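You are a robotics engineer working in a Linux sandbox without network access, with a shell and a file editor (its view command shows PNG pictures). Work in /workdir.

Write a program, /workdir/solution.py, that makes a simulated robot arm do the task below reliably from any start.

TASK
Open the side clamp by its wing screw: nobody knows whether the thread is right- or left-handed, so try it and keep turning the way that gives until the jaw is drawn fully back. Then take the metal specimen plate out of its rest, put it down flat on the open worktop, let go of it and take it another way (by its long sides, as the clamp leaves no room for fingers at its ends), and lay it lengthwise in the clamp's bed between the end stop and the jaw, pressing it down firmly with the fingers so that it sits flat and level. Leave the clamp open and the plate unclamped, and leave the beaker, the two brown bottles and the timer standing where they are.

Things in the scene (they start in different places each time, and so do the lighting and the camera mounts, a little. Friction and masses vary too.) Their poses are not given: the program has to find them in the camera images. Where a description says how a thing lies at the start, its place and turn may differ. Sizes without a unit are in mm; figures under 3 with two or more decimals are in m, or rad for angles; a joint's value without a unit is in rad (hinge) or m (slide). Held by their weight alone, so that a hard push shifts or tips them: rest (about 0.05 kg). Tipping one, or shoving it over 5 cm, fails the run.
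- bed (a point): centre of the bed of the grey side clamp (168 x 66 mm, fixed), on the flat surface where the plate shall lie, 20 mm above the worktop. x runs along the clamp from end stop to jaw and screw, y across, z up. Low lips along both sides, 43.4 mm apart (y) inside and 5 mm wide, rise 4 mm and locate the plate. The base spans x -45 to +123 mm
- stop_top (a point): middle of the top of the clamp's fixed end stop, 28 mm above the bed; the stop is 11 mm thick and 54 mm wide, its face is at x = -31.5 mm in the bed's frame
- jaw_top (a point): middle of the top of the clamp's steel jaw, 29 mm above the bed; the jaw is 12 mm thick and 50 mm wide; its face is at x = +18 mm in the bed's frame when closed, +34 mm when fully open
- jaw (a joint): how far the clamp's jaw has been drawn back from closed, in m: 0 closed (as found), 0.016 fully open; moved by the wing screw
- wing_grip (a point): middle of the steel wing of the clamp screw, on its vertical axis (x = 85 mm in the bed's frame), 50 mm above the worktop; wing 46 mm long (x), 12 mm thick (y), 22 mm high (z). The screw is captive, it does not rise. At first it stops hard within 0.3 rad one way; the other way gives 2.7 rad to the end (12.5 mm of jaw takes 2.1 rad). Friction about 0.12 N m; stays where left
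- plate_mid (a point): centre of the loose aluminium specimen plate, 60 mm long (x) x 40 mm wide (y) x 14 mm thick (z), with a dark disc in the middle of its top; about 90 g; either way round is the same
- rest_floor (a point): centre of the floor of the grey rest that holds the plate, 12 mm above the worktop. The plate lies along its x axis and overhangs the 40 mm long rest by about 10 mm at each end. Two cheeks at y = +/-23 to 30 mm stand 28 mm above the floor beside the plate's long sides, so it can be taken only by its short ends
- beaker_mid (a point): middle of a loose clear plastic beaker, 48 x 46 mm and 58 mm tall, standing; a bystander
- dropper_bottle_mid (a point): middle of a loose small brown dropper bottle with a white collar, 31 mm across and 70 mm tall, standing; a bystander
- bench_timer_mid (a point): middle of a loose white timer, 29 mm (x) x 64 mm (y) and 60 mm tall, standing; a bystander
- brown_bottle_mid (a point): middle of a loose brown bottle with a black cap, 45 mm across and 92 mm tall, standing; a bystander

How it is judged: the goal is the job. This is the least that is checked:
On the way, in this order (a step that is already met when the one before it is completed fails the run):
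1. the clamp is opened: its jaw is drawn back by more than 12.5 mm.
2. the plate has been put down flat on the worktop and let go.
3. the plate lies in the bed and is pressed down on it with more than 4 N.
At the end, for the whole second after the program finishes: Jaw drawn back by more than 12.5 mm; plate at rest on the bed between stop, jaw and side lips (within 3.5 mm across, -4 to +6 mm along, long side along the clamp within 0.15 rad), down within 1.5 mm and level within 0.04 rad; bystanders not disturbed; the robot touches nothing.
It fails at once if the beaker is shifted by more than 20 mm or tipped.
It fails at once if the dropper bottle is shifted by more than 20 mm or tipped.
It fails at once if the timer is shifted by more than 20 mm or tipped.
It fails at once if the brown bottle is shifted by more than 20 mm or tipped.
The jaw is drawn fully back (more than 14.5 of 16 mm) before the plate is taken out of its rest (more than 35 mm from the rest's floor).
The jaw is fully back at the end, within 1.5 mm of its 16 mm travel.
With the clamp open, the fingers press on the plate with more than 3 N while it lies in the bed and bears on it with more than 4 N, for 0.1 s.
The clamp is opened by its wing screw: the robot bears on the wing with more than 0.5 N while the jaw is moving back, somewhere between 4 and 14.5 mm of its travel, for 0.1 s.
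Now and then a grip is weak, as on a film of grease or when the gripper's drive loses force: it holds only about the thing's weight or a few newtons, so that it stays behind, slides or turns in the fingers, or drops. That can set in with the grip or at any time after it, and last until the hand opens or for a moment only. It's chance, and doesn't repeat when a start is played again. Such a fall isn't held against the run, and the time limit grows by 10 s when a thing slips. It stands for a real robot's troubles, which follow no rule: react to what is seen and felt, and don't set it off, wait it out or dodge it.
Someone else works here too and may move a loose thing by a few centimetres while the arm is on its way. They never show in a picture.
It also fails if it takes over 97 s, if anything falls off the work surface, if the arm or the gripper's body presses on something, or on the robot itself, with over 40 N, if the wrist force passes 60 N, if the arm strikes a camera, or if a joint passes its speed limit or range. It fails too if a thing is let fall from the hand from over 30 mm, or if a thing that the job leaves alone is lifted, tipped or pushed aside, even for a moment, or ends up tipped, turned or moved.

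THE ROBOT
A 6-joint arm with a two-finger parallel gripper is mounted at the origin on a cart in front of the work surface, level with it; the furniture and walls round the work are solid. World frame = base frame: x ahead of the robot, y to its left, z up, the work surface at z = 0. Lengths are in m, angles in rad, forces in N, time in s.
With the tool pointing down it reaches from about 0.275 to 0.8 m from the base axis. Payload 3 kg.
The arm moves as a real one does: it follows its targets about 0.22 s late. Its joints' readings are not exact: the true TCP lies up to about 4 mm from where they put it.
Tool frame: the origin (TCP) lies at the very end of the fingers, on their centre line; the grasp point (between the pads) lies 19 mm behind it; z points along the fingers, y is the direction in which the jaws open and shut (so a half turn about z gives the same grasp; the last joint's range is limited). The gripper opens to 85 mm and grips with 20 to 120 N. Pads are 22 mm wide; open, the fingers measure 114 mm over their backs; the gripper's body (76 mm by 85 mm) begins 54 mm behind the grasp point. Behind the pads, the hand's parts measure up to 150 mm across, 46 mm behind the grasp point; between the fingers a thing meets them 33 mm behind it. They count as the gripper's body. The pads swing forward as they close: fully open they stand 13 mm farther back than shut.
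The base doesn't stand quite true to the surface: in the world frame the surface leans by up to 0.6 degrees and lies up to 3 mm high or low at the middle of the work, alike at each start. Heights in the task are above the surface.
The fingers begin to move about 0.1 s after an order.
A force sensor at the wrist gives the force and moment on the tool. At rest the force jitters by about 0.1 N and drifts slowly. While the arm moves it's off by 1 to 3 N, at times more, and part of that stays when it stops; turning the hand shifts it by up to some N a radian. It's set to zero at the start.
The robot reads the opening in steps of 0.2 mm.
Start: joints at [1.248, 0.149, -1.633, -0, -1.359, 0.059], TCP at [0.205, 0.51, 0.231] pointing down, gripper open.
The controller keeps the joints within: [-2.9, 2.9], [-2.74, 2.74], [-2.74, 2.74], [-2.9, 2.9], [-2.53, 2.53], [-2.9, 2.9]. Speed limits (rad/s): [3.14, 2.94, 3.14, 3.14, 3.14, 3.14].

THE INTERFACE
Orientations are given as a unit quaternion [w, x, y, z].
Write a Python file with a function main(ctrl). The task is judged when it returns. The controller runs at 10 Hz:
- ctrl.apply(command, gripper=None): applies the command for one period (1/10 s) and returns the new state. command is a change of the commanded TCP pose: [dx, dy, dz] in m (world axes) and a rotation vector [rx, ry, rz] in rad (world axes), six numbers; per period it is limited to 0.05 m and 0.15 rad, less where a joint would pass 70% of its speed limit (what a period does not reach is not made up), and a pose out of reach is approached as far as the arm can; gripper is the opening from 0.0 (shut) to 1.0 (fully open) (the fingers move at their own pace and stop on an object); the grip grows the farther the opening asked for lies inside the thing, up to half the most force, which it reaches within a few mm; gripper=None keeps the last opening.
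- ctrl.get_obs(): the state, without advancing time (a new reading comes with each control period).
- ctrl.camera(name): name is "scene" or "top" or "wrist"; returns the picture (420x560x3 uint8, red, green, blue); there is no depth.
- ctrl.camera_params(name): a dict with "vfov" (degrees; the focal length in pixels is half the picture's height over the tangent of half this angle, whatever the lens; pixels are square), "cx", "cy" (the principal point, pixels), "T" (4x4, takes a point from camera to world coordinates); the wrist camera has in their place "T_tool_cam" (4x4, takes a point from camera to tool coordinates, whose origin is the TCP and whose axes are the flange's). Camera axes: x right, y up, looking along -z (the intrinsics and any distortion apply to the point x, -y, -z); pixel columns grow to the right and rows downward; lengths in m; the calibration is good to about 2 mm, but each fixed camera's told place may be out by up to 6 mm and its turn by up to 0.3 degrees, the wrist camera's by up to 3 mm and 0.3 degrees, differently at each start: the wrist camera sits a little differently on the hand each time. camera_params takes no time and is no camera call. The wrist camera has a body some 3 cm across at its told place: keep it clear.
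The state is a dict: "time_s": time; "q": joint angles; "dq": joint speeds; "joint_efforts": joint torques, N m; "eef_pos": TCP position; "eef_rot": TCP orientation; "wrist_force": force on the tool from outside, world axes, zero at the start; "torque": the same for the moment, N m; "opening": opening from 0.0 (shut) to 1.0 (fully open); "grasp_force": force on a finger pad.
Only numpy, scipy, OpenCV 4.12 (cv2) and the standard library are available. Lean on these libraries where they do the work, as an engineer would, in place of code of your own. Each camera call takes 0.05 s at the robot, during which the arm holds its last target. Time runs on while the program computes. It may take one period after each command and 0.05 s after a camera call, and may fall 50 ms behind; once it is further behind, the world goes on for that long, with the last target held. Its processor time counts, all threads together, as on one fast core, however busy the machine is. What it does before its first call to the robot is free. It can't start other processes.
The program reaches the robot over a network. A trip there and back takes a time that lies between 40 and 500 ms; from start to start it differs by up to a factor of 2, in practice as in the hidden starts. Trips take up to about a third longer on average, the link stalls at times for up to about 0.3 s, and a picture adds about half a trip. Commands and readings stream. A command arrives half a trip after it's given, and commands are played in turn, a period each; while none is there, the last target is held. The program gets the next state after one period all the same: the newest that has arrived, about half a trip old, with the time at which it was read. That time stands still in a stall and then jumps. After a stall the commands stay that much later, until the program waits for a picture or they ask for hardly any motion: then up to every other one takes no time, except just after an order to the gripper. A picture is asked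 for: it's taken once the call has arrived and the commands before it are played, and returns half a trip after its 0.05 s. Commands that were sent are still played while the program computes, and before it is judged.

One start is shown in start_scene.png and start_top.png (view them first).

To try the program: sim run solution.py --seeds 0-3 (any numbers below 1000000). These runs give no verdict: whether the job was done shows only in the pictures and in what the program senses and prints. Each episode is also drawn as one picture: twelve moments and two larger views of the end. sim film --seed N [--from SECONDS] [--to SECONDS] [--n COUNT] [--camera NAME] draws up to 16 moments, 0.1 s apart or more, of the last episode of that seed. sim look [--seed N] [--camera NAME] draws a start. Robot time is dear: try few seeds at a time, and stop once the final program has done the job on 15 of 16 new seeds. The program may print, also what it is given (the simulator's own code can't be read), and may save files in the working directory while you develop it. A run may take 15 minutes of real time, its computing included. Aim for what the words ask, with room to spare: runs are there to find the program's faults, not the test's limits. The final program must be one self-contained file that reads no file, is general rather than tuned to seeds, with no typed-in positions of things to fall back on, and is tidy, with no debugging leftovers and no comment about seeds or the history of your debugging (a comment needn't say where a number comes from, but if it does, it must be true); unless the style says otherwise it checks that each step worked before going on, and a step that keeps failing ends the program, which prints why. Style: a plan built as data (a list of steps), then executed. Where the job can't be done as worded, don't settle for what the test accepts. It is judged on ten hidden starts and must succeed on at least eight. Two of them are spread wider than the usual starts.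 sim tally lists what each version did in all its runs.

View /workdir/start_scene.png

View /workdir/start_top.png

```bash
cd /workdir; ls -la; sim --help; sim run --help; sim look --help; sim film --help; nproc; python3 -c "import numpy,scipy,cv2;print(numpy.__version__,scipy.__version__,cv2.__version__)"
```

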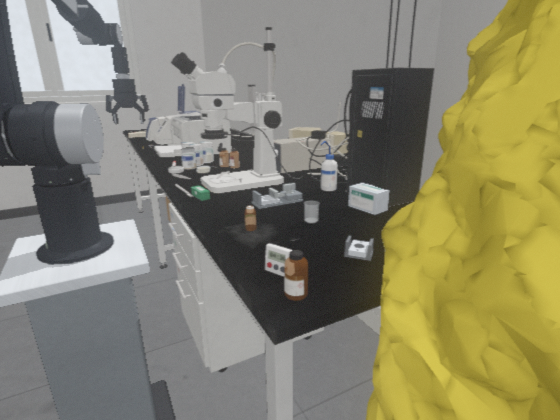

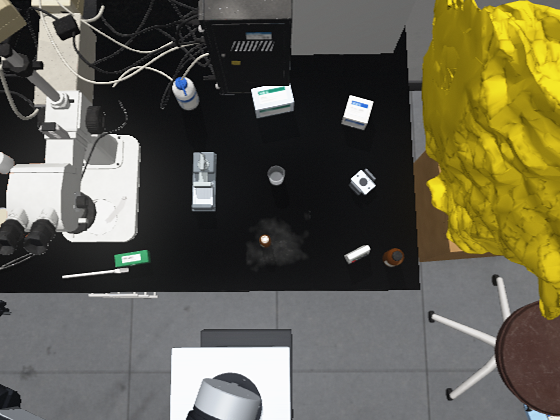

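```text
total 656
drwxr-xr-x  3 agent agent   4096 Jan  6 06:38 .
drwxr-xr-x 23 root  root    4096 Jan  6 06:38 ..
drwxr-xr-x  2 agent agent   4096 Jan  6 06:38 pics
-rw-r--r--  1 agent agent 336345 Jan  1  1970 start_scene.png
-rw-r--r--  1 agent agent 317584 Jan  1  1970 start_top.png
usage: sim [-h] {run,look,film,tally} ...

positional arguments:
  {run,look,film,tally}

options:
  -h, --help            show this help message and exit
usage: sim run [-h] [--seeds SEEDS] [--film] program

positional arguments:
  program

options:
  -h, --help     show this help message and exit
  --seeds SEEDS
  --film
usage: sim look [-h] [--seed SEED] [--camera CAMERA]

options:
  -h, --help       show this help message and exit
  --seed SEED
  --camera CAMERA
usage: sim film [-h] [--seed SEED] [--from START] [--to STOP] [--n N]
                [--camera CAMERA]

options:
  -h, --help       show this help message and exit
  --seed SEED
  --from START
  --to STOP
  --n N
  --camera CAMERA
4
2.3.5 1.16.1 4.12.0
```

```bash
cd /workdir; for s in 0 1 2 3 4 5 6 7 8 9 10 11; do sim look --seed $s --camera top; done; sim look --seed 0 --camera wrist; sim look --seed 0 --camera scene; ls -la pics; sim tally
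```

```text
picture: /workdir/pics/look_1.png
picture: /workdir/pics/look_2.png
picture: /workdir/pics/look_3.png
picture: /workdir/pics/look_4.png
picture: /workdir/pics/look_5.png
picture: /workdir/pics/look_6.png
picture: /workdir/pics/look_7.png
picture: /workdir/pics/look_8.png
picture: /workdir/pics/look_9.png
picture: /workdir/pics/look_10.png
picture: /workdir/pics/look_11.png
picture: /workdir/pics/look_12.png
picture: /workdir/pics/look_13.png
picture: /workdir/pics/look_14.png
total 4568
drwxr-xr-x 2 agent agent   4096 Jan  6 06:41 .
drwxr-xr-x 3 agent agent   4096 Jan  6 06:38 ..
-rw-r--r-- 1 agent agent 325719 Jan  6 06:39 look_1.png
-rw-r--r-- 1 agent agent 326271 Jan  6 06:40 look_10.png
-rw-r--r-- 1 agent agent 324707 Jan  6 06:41 look_11.png
-rw-r--r-- 1 agent agent 328656 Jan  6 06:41 look_12.png
-rw-r--r-- 1 agent agent 382650 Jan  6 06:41 look_13.png
-rw-r--r-- 1 agent agent 333109 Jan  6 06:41 look_14.png
-rw-r--r-- 1 agent agent 323978 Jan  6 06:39 look_2.png
-rw-r--r-- 1 agent agent 332071 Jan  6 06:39 look_3.png
-rw-r--r-- 1 agent agent 326357 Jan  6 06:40 look_4.png
-rw-r--r-- 1 agent agent 328061 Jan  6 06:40 look_5.png
-rw-r--r-- 1 agent agent 329849 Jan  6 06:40 look_6.png
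-rw-r--r-- 1 agent agent 317557 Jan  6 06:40 look_7.png
-rw-r--r-- 1 agent agent 326904 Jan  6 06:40 look_8.png
-rw-r--r-- 1 agent agent 329863 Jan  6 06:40 look_9.png
no runs yet
```

```bash
cd /workdir; cat > /tmp/m.py <<'E'
import cv2,numpy as np
ims=[cv2.imread(f'pics/look_{i}.png') for i in range(1,13)]
print(ims[0].shape)
ims=[cv2.resize(i[30:310,110:450],None,fx=1.5,fy=1.5,interpolation=cv2.INTER_CUBIC) for i in ims]
cv2.imwrite('/tmp/m.png',np.vstack([np.hstack(ims[r*4:r*4+4]) for r in range(3)]))
E
python3 /tmp/m.py
```

View /tmp/m.png

View /workdir/pics/look_13.png

```text
(420, 560, 3)
```

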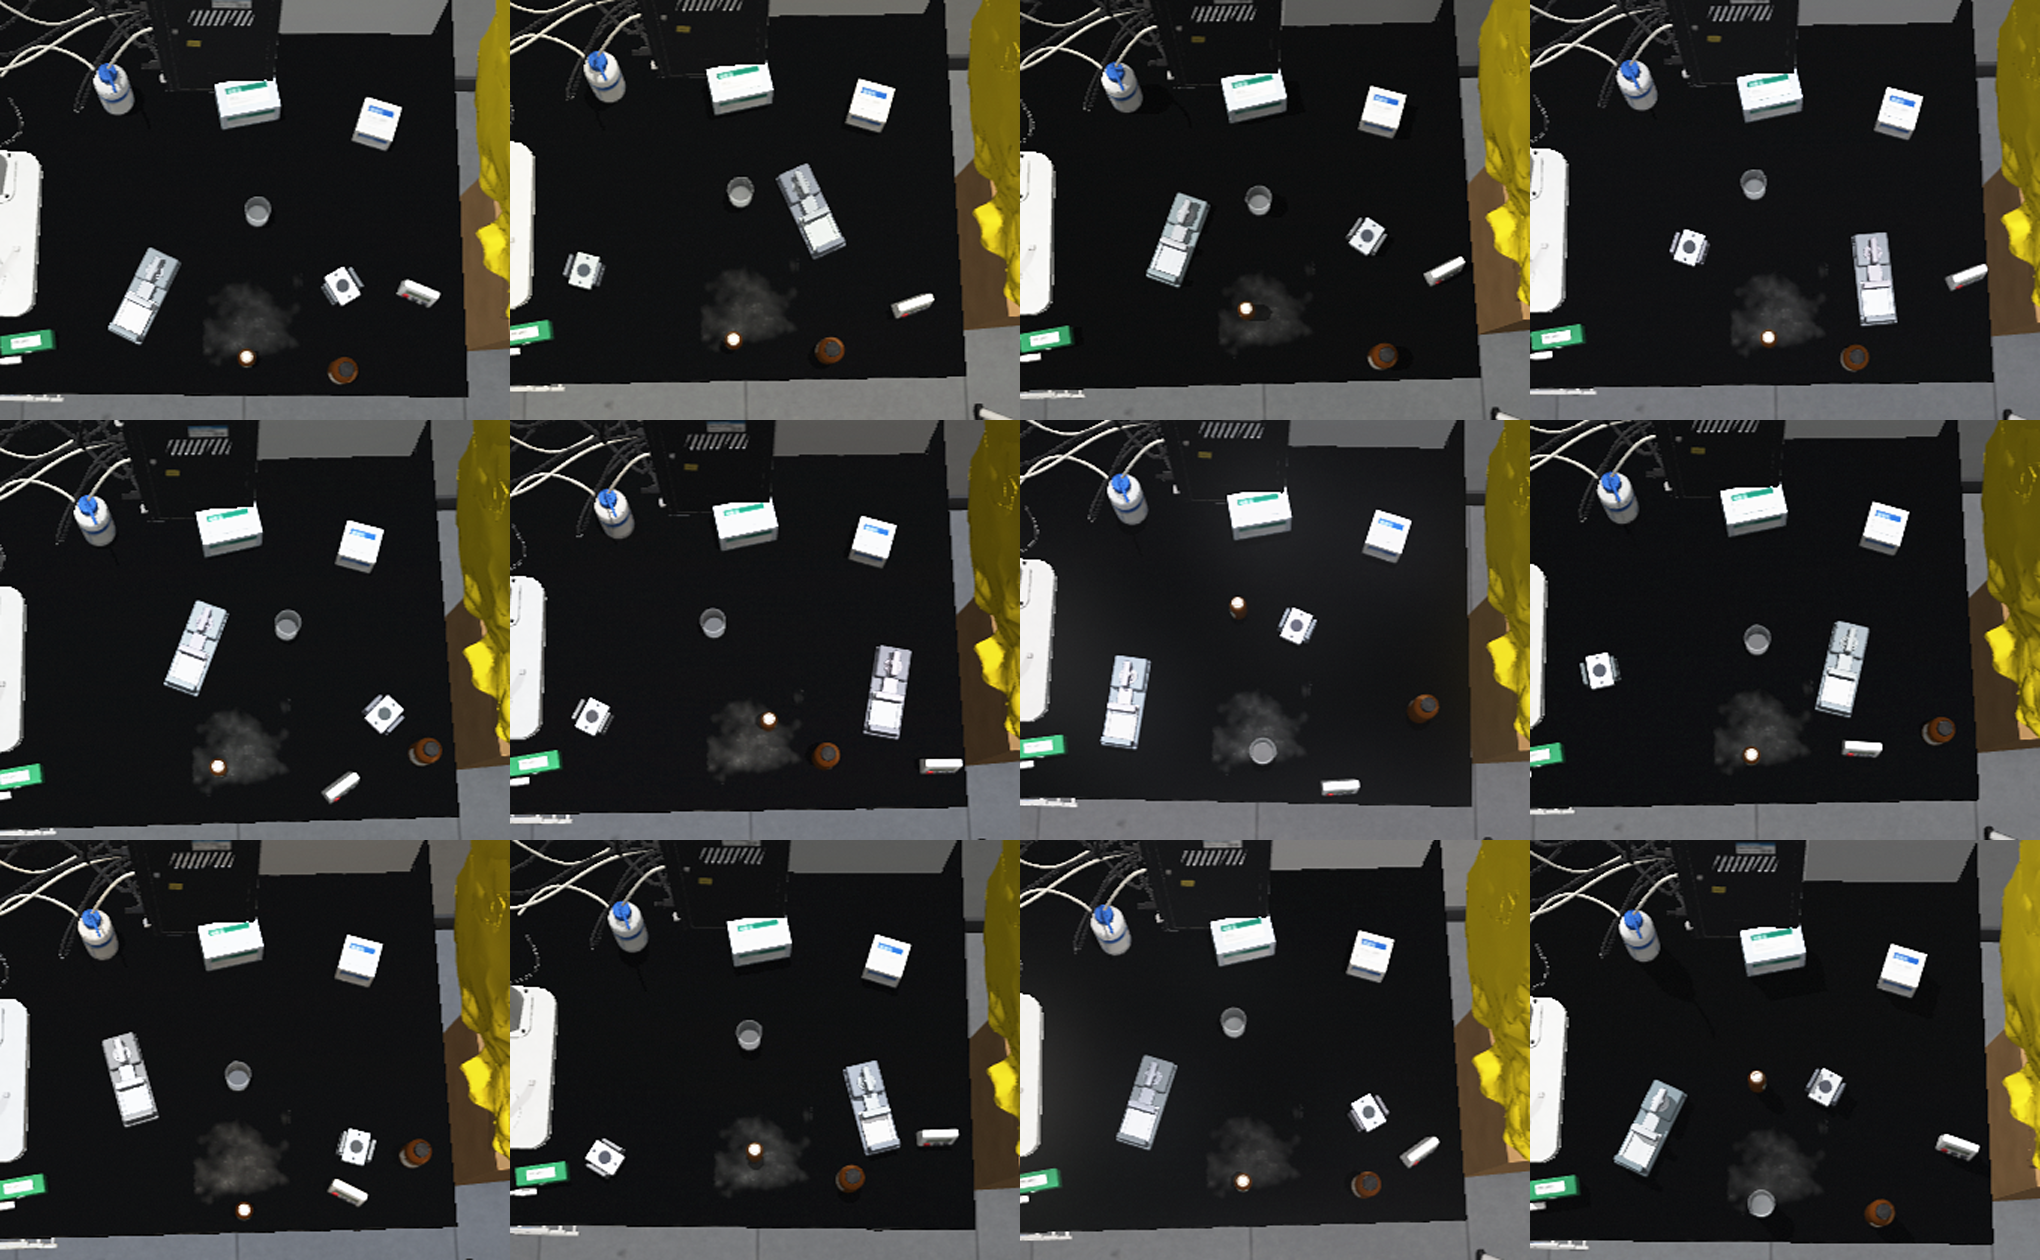

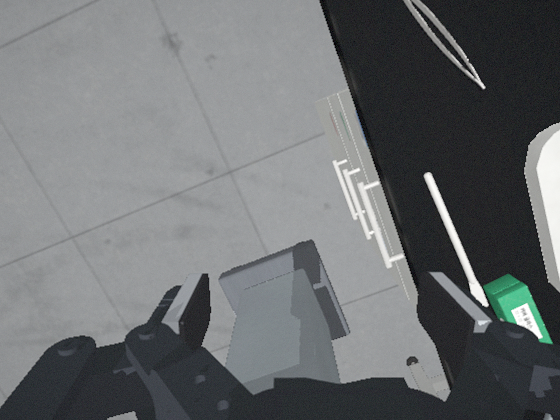

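```bash
cd /workdir; mkdir -p dev; cat > dev/p0.py <<'E'
import numpy as np, pickle, cv2
def main(ctrl):
    np.set_printoptions(precision=4,suppress=True)
    print(ctrl.get_obs())
    d={}
    for n in ('top','scene','wrist'):
        p=ctrl.camera_params(n); print(n,p)
        d[n]=(ctrl.camera(n),p); print(ctrl.get_obs()['time_s'])
    d['obs']=ctrl.get_obs()
    pickle.dump(d,open('/workdir/dev/p0.pkl','wb'))
    for i in range(12):
        s=ctrl.apply([0,0,0.01 if i<5 else 0,0,0,0]); print(s['time_s'],s['eef_pos'],s['q'],s['wrist_force'])
E
time sim run dev/p0.py --seeds 0; ls dev pics
```

```text
seed 0: ran (3.03 s)
  peaks (forces smoothed over 0.04 s; joint_speed as a share of its limit): {'wrist_N': 0.72, 'joint_speed': 0.06}
  printed:
    {'time_s': 0.0, 'q': array([ 1.2479,  0.1496, -1.6335,  0.0001, -1.3595,  0.0589]), 'dq': array([ 0.0011, -0.0005, -0.0021, -0.0003, -0.002 , -0.0003]), 'joint_efforts': array([  0.1114, -34.7498,  20.1521,  -0.71  ,  -0.0102,   0.012 ]), 'eef_pos': array([0.2048, 0.5102, 0.2308]), 'eef_rot': array([ 0.0003,  0.8284,  0.5601, -0.0004]), 'wrist_force': array([0., 0., 0.]), 'torque': array([-0.0001, -0.0009,  0.0005]), 'grasp_force': 0.0, 'opening': 0.9997189695550351}
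    top {'vfov': 42.54791197776446, 'cx': 269.9826306543863, 'cy': 208.60183403323734, 'T': array([[ 0.0026,  0.9848, -0.1739,  0.2757],
           [-1.    ,  0.0027,  0.0005, -0.1087],
           [ 0.0009,  0.1739,  0.9848,  1.4696],
           [ 0.    ,  0.    ,  0.    ,  1.    ]])}
    0.1083
    scene {'vfov': 61.522418162098354, 'cx': 283.1371760943986, 'cy': 206.48697745448374, 'T': array([[ 0.8836,  0.167 , -0.4374,  0.0715],
           [-0.4674,  0.259 , -0.8453, -0.9655],
           [-0.0279,  0.9513,  0.3069,  0.3652],
           [ 0.    ,  0.    ,  0.    ,  1.    ]])}
    0.25
    wrist {'vfov': 62.25339959475943, 'cx': 280.8960266813727, 'cy': 212.82193482144206, 'T_tool_cam': array([[ 0.0011,  0.9626,  0.2708,  0.0692],
           [ 1.    , -0.0006, -0.0021, -0.0143],
           [-0.0019,  0.2708, -0.9626, -0.1425],
           [ 0.    ,  0.    ,  0.    ,  1.    ]])}
    0.4417
    0.55 [0.2048 0.5102 0.2307] [ 1.2479  0.1496 -1.6335  0.0001 -1.3595  0.0589] [-0.0425 -0.1099 -0.0176]
    0.6417 [0.2048 0.5102 0.2308] [ 1.2479  0.1496 -1.6335  0.0001 -1.3595  0.0589] [-0.0627  0.0196  0.1094]
    0.7167 [0.2045 0.5094 0.2321] [ 1.2479  0.1491 -1.6314  0.0001 -1.3649  0.0589] [-0.5927 -0.2916 -1.0161]
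    0.8333 [0.2046 0.5095 0.2417] [ 1.2479  0.1442 -1.6173  0.     -1.384   0.0589] [-1.0546 -0.4186  0.0306]
    0.9417 [0.2049 0.5104 0.2527] [ 1.2479  0.1388 -1.6013  0.0001 -1.4021  0.0589] [-0.4471 -0.7005 -0.7103]
    1.0417 [0.2049 0.5105 0.2626] [ 1.2479  0.1344 -1.5862  0.0001 -1.4209  0.0589] [0.1243 0.5424 0.284 ]
    1.1417 [0.205  0.5106 0.272 ] [ 1.2479  0.1308 -1.5713  0.0001 -1.439   0.0589] [0.0969 0.5022 0.294 ]
    1.2333 [0.205  0.5108 0.2775] [ 1.2479  0.1288 -1.5625  0.0001 -1.4489  0.0589] [0.0341 0.1557 0.0775]
    1.35 [0.2049 0.5106 0.2799] [ 1.2479  0.128  -1.5587  0.0001 -1.4543  0.0589] [-0.2108  0.1025 -0.2232]
    1.4417 [0.2048 0.5103 0.2803] [ 1.2479  0.128  -1.5577  0.0001 -1.4562  0.0589] [-0.1299 -0.0172 -0.2555]
    1.55 [0.2048 0.5103 0.2807] [ 1.2479  0.128  -1.557   0.0001 -1.4571  0.0589] [-0.055   0.1632 -0.1095]
    1.65 [0.2048 0.5103 0.2809] [ 1.2479  0.128  -1.5566  0.0001 -1.4575  0.0589] [ 0.0472  0.3429 -0.0636]
seed 0 drawn, picture: /workdir/pics/film_1_0.png
1 run
dev:
p0.pkl
p0.py

pics:
film_1_0.png
look_1.png
look_10.png
look_11.png
look_12.png
look_13.png
look_14.png
look_2.png
look_3.png
look_4.png
look_5.png
look_6.png
look_7.png
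look_8.png
look_9.png

real	0m24.209s
user	0m0.039s
sys	0m0.012s
```

```bash
cd /workdir; cat > /tmp/r.py <<'E'
import cv2,numpy as np,pickle
d=pickle.load(open('dev/p0.pkl','rb'))
im,p=d['top']
f=210/np.tan(np.radians(p['vfov']/2));T=p['T']
res=0.001
xs=np.arange(0.95,0.2,-res);ys=np.arange(0.45,-0.6,-res)
X,Y=np.meshgrid(xs,ys,indexing='ij')
P=np.stack([X,Y,0*X+0.02],-1)
c=(P-T[:3,3])@T[:3,:3]
u=p['cx']+f*c[...,0]/-c[...,2];v=p['cy']-f*c[...,1]/-c[...,2]
o=cv2.remap(im[...,::-1].copy(),u.astype('f'),v.astype('f'),cv2.INTER_CUBIC)
for x in np.arange(.3,.95,.1): r=int((0.95-x)/res);cv2.line(o,(0,r),(20,r),(0,0,255));cv2.putText(o,'%.1f'%x,(22,r),0,.5,(0,0,255))
for y in np.arange(-.5,.45,.1): r=int((0.45-y)/res);cv2.line(o,(r,0),(r,20),(0,0,255));cv2.putText(o,'%.1f'%y,(r,32),0,.5,(0,0,255))
cv2.imwrite('/tmp/m.png',o)
cv2.imwrite('/tmp/w.png',cv2.resize(d['wrist'][0][...,::-1],None,fx=3,fy=3,interpolation=cv2.INTER_NEAREST))
E
python3 /tmp/r.py
```

View /tmp/m.png

View /tmp/w.png

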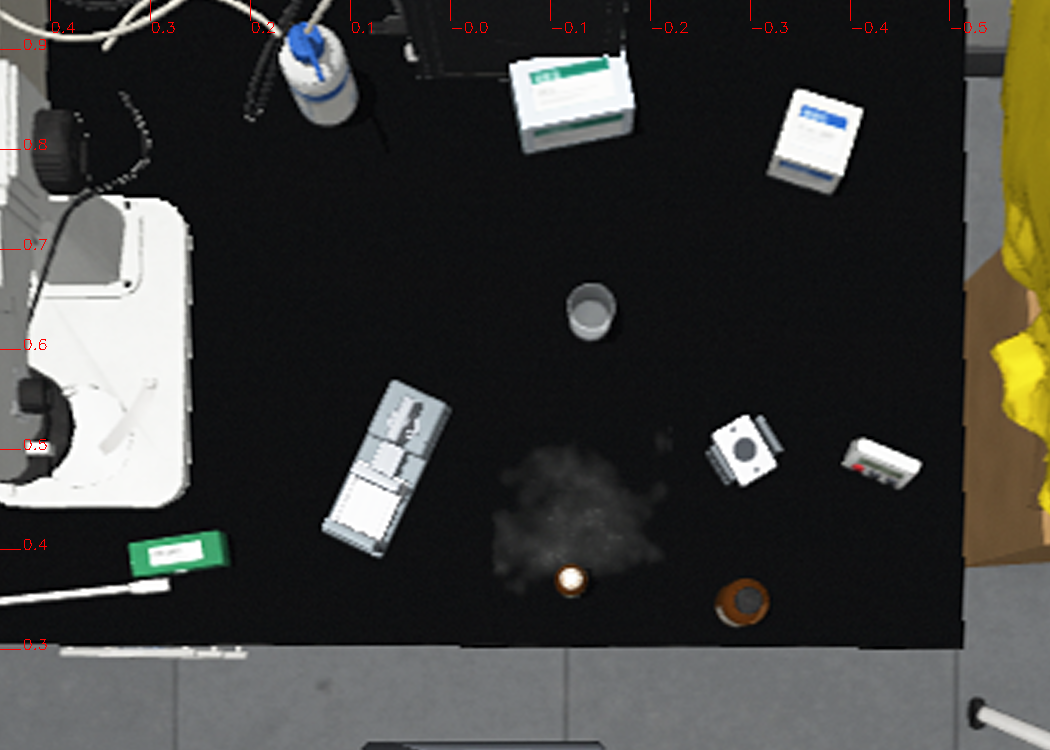

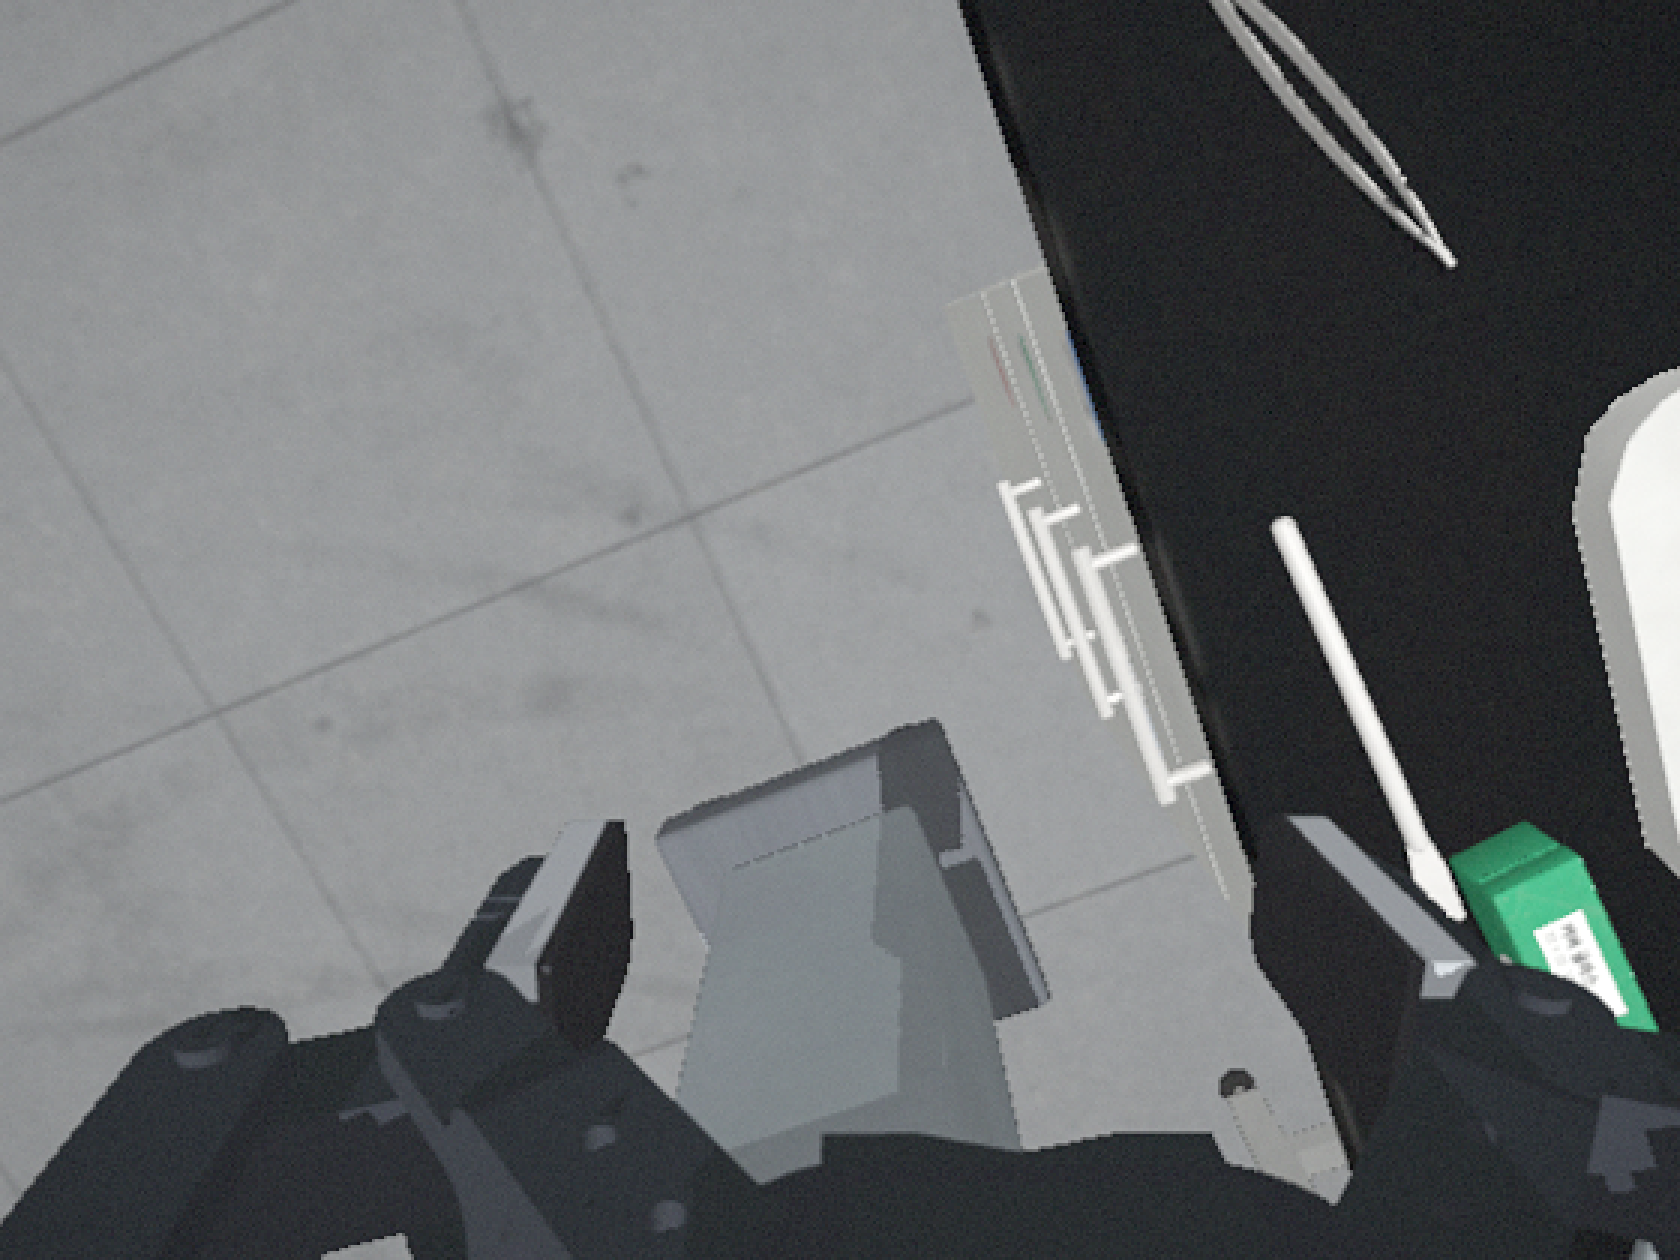

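```bash
cd /workdir; cat > dev/p1.py <<'E'
import numpy as np, pickle, cv2
from scipy.spatial.transform import Rotation as Rot
def Rdown(y): return Rot.from_euler('z',y)*Rot.from_euler('x',np.pi)
class A:
    def __init__(s,c):
        s.c=c;o=c.get_obs();s.p=np.array(o['eef_pos']);R=Rot.from_quat(o['eef_rot'],scalar_first=True);m=R.as_matrix();s.y=np.arctan2(m[1,0],m[0,0]);s.shots=[];s.log=[]
    def step(s,p,y,g=None):
        o=s.c.apply([*(p-s.p),0,0,y-s.y],g);s.p=np.array(p);s.y=y;s.log.append((s.p,y,o));return o
    def go(s,p,y=None,v=0.03,g=None):
        y=s.y if y is None else y;p0,y0=s.p,s.y;p=np.array(p)
        n=int(max(np.linalg.norm(p-p0)/v,abs(y-y0)/0.12)*1.5)+2
        for i in range(1,n+1):
            t=i/n;t=t*t*(3-2*t);s.step(p0+t*(p-p0),y0+t*(y-y0),g)
    def wait(s,n,g=None):
        for i in range(n):o=s.step(s.p,s.y,g)
        return o
    def shot(s,name,cam='wrist'):
        s.wait(5);im=s.c.camera(cam);s.shots.append((name,im,s.c.camera_params(cam),s.c.get_obs(),s.p,s.y))
        o=s.c.get_obs();print(name,o['time_s'],o['eef_pos']-s.p,o['wrist_force'],o['opening'])
def main(ctrl):
    np.set_printoptions(precision=4,suppress=True,linewidth=200)
    a=A(ctrl);a.shot('top','top');a.shot('start')
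    a.go([.22,.27,.23],0.6);a.go([.36,.08,.2],0)
    cy=-0.46;u=np.array([np.cos(cy),np.sin(cy),0]);C=np.array([.482,.064,0]);B=C-0.039*u;Z=np.array([0,0,1])
    a.go(C-0.03*u+.14*Z,cy);a.shot('c140')
    a.go(C-0.03*u+.09*Z,cy);a.shot('c90')
    a.go(B+0.085*u+.09*Z,cy);a.shot('w90')
    a.go(B+0.085*u+.09*Z,cy+2.6);a.shot('w90r')
    a.go(B+.09*Z,cy,g=0);a.shot('b90')
    a.go(B+.03*Z);a.shot('b30')
    o=a.wait(3);f0=o['wrist_force']
    for i in range(100):
        o=a.step(a.p-0.0003*Z,a.y);print(a.p[2].round(4),o['eef_pos'][2].round(4),o['wrist_force']-f0)
        if (o['wrist_force']-f0)[2]>8:break
    for i in range(8):
        o=a.wait(1);print(a.p[2].round(4),o['eef_pos'][2].round(4),o['wrist_force']-f0)
    a.shot('touch')
    a.go(B+.14*Z,g=None);py=0.58;P=np.array([.497,-.294,0]);u=np.array([np.cos(py),np.sin(py),0])
    a.go(P+.14*Z,py-np.pi/2,g=1);a.shot('p140')
    a.go(P+.07*Z);a.shot('p70');a.shot('top2','top');a.shot('scene','scene')
    pickle.dump((a.shots,a.log),open('/workdir/dev/p1.pkl','wb'))
E
sim run dev/p1.py --seeds 0; cat > /tmp/s.py <<'E'
import pickle,cv2,numpy as np
sh,log=pickle.load(open('dev/p1.pkl','rb'))
ims=[s[1][...,::-1] for s in sh[2:]]
while len(ims)%4: ims.append(ims[0]*0)
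cv2.imwrite('/tmp/m.png',np.vstack([np.hstack(ims[i:i+4]) for i in range(0,len(ims),4)]))
E
python3 /tmp/s.py
```

View /tmp/m.png

```text
seed 0: ran (30.12 s)
  peaks (forces smoothed over 0.04 s; joint_speed as a share of its limit): {'wrist_N': 25.9, 'joint_speed': 0.37}
  printed:
    top 0.65 [-0. -0. -0.] [-0.0226  0.0084  0.0663] 0.9997189695550351
    start 1.3167 [-0. -0. -0.] [-0.0004 -0.0345 -0.0754] 0.9997189695550351
    c140 5.3667 [-0.0003  0.0003  0.001 ] [ 0.4398 -0.8107  0.0232] 0.9997189695550351
    c90 6.425 [0.0003 0.0003 0.001 ] [ 0.3993 -0.8369 -0.1892] 0.9997189695550351
    w90 7.5667 [-0.0002  0.0005  0.0005] [ 0.646  -0.7315 -0.1144] 0.9997189695550351
    w90r 11.625 [0.0001 0.0002 0.0005] [-1.0433 -0.0759 -0.0932] 0.9997189695550351
    b90 15.6917 [0.0001 0.0002 0.0006] [ 0.6332 -1.0193 -0.2393] 0.0
    b30 16.9083 [0.0003 0.0003 0.0009] [ 0.6892 -0.8625 -0.0001] 0.0
    0.0297 0.0305 [-0.1693  0.0167 -0.0689]
    0.0294 0.0305 [-0.2239  0.0353  0.004 ]
    0.0291 0.0303 [-0.0968 -0.1318 -0.283 ]
    0.0288 0.0301 [-0.1985 -0.0241 -0.4755]
    0.0285 0.0298 [-0.3763  0.0298 -0.2596]
    0.0282 0.0295 [-0.2168  0.2479 -0.051 ]
    0.0279 0.0293 [-0.1783  0.4691 -0.2206]
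    0.0276 0.0289 [-0.1982  0.3348 -0.0837]
    0.0273 0.0287 [-0.1217  0.0898 -0.0548]
    0.027 0.0283 [-0.3272  0.1177 -0.2306]
    0.0267 0.0281 [ 0.2016  0.0261 -0.0266]
    0.0264 0.0279 [-0.0553  0.1482  0.1185]
    0.0261 0.0275 [-0.1392 -0.1288  0.0073]
    0.0258 0.0272 [-0.2699  0.1493  0.1384]
    0.0255 0.0269 [-0.0561  0.2027  0.0631]
    0.0252 0.0267 [-0.146   0.2825 -0.1315]
    0.0249 0.0264 [ 0.1279 -0.0033 -0.0715]
    0.0246 0.0261 [-0.1    -0.1123 -0.2604]
    0.0243 0.0258 [ 0.0924 -0.0401 -0.025 ]
    0.024 0.0255 [-0.1156  0.1261 -0.0439]
    0.0237 0.0252 [-0.2513  0.1433 -0.0988]
    0.0234 0.0249 [-0.2037 -0.0942 -0.4048]
    0.0231 0.0246 [ 0.0053  0.0262 -0.0605]
    0.0228 0.0243 [ 0.1832  0.337  -0.1206]
    0.0225 0.024 [-0.0929  0.2159  0.139 ]
    0.0222 0.0237 [ 0.1118  0.2071 -0.0537]
    0.0219 0.0234 [-0.3365  0.1741  0.0365]
    0.0216 0.0231 [-0.117   0.2897 -0.0957]
    0.0213 0.0228 [0.1779 0.0985 0.0758]
    0.021 0.0225 [-0.1401  0.3381  0.0763]
    0.0207 0.0222 [-0.0835  0.4075 -0.0596]
    0.0204 0.0219 [-0.1273  0.3093  0.0664]
    0.0201 0.0216 [ 0.0604  0.0456 -0.132 ]
    0.0198 0.0214 [-1.0633  0.2088  6.168 ]
    0.0195 0.0214 [-1.6432  0.4716  9.6596]
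    0.0195 0.0213 [-2.4571  0.6413 15.8099]
    0.0195 0.0213 [-2.8193  0.6449 19.9678]
    0.0195 0.0213 [-3.2074  0.9118 22.7863]
    0.0195 0.0213 [-5.6367  0.6754 25.3025]
    0.0195 0.0213 [-5.6389  0.5968 25.1267]
    0.0195 0.0213 [-5.6459  0.5749 25.0814]
    0.0195 0.0213 [-5.7211  0.7935 25.3296]
    0.0195 0.0213 [-5.6182  0.6335 25.1719]
    touch 22.3667 [0.0001 0.0003 0.0018] [-4.9587 -0.1614 25.4214] 0.0
    p140 26.0083 [0.0001 0.0006 0.0006] [ 0.1901 -1.1315  0.2447] 0.9997189695550351
    p70 27.35 [0.0002 0.0002 0.0008] [ 0.4708 -1.0951 -0.1832] 0.9997189695550351
    top2 27.9917 [0.0001 0.0002 0.0005] [ 0.372  -1.0381 -0.0405] 0.9997189695550351
    scene 28.7833 [0.0001 0.0002 0.0005] [ 0.3729 -1.0279  0.03  ] 0.9997189695550351
seed 0 drawn, picture: /workdir/pics/film_2_0.png
1 run
```

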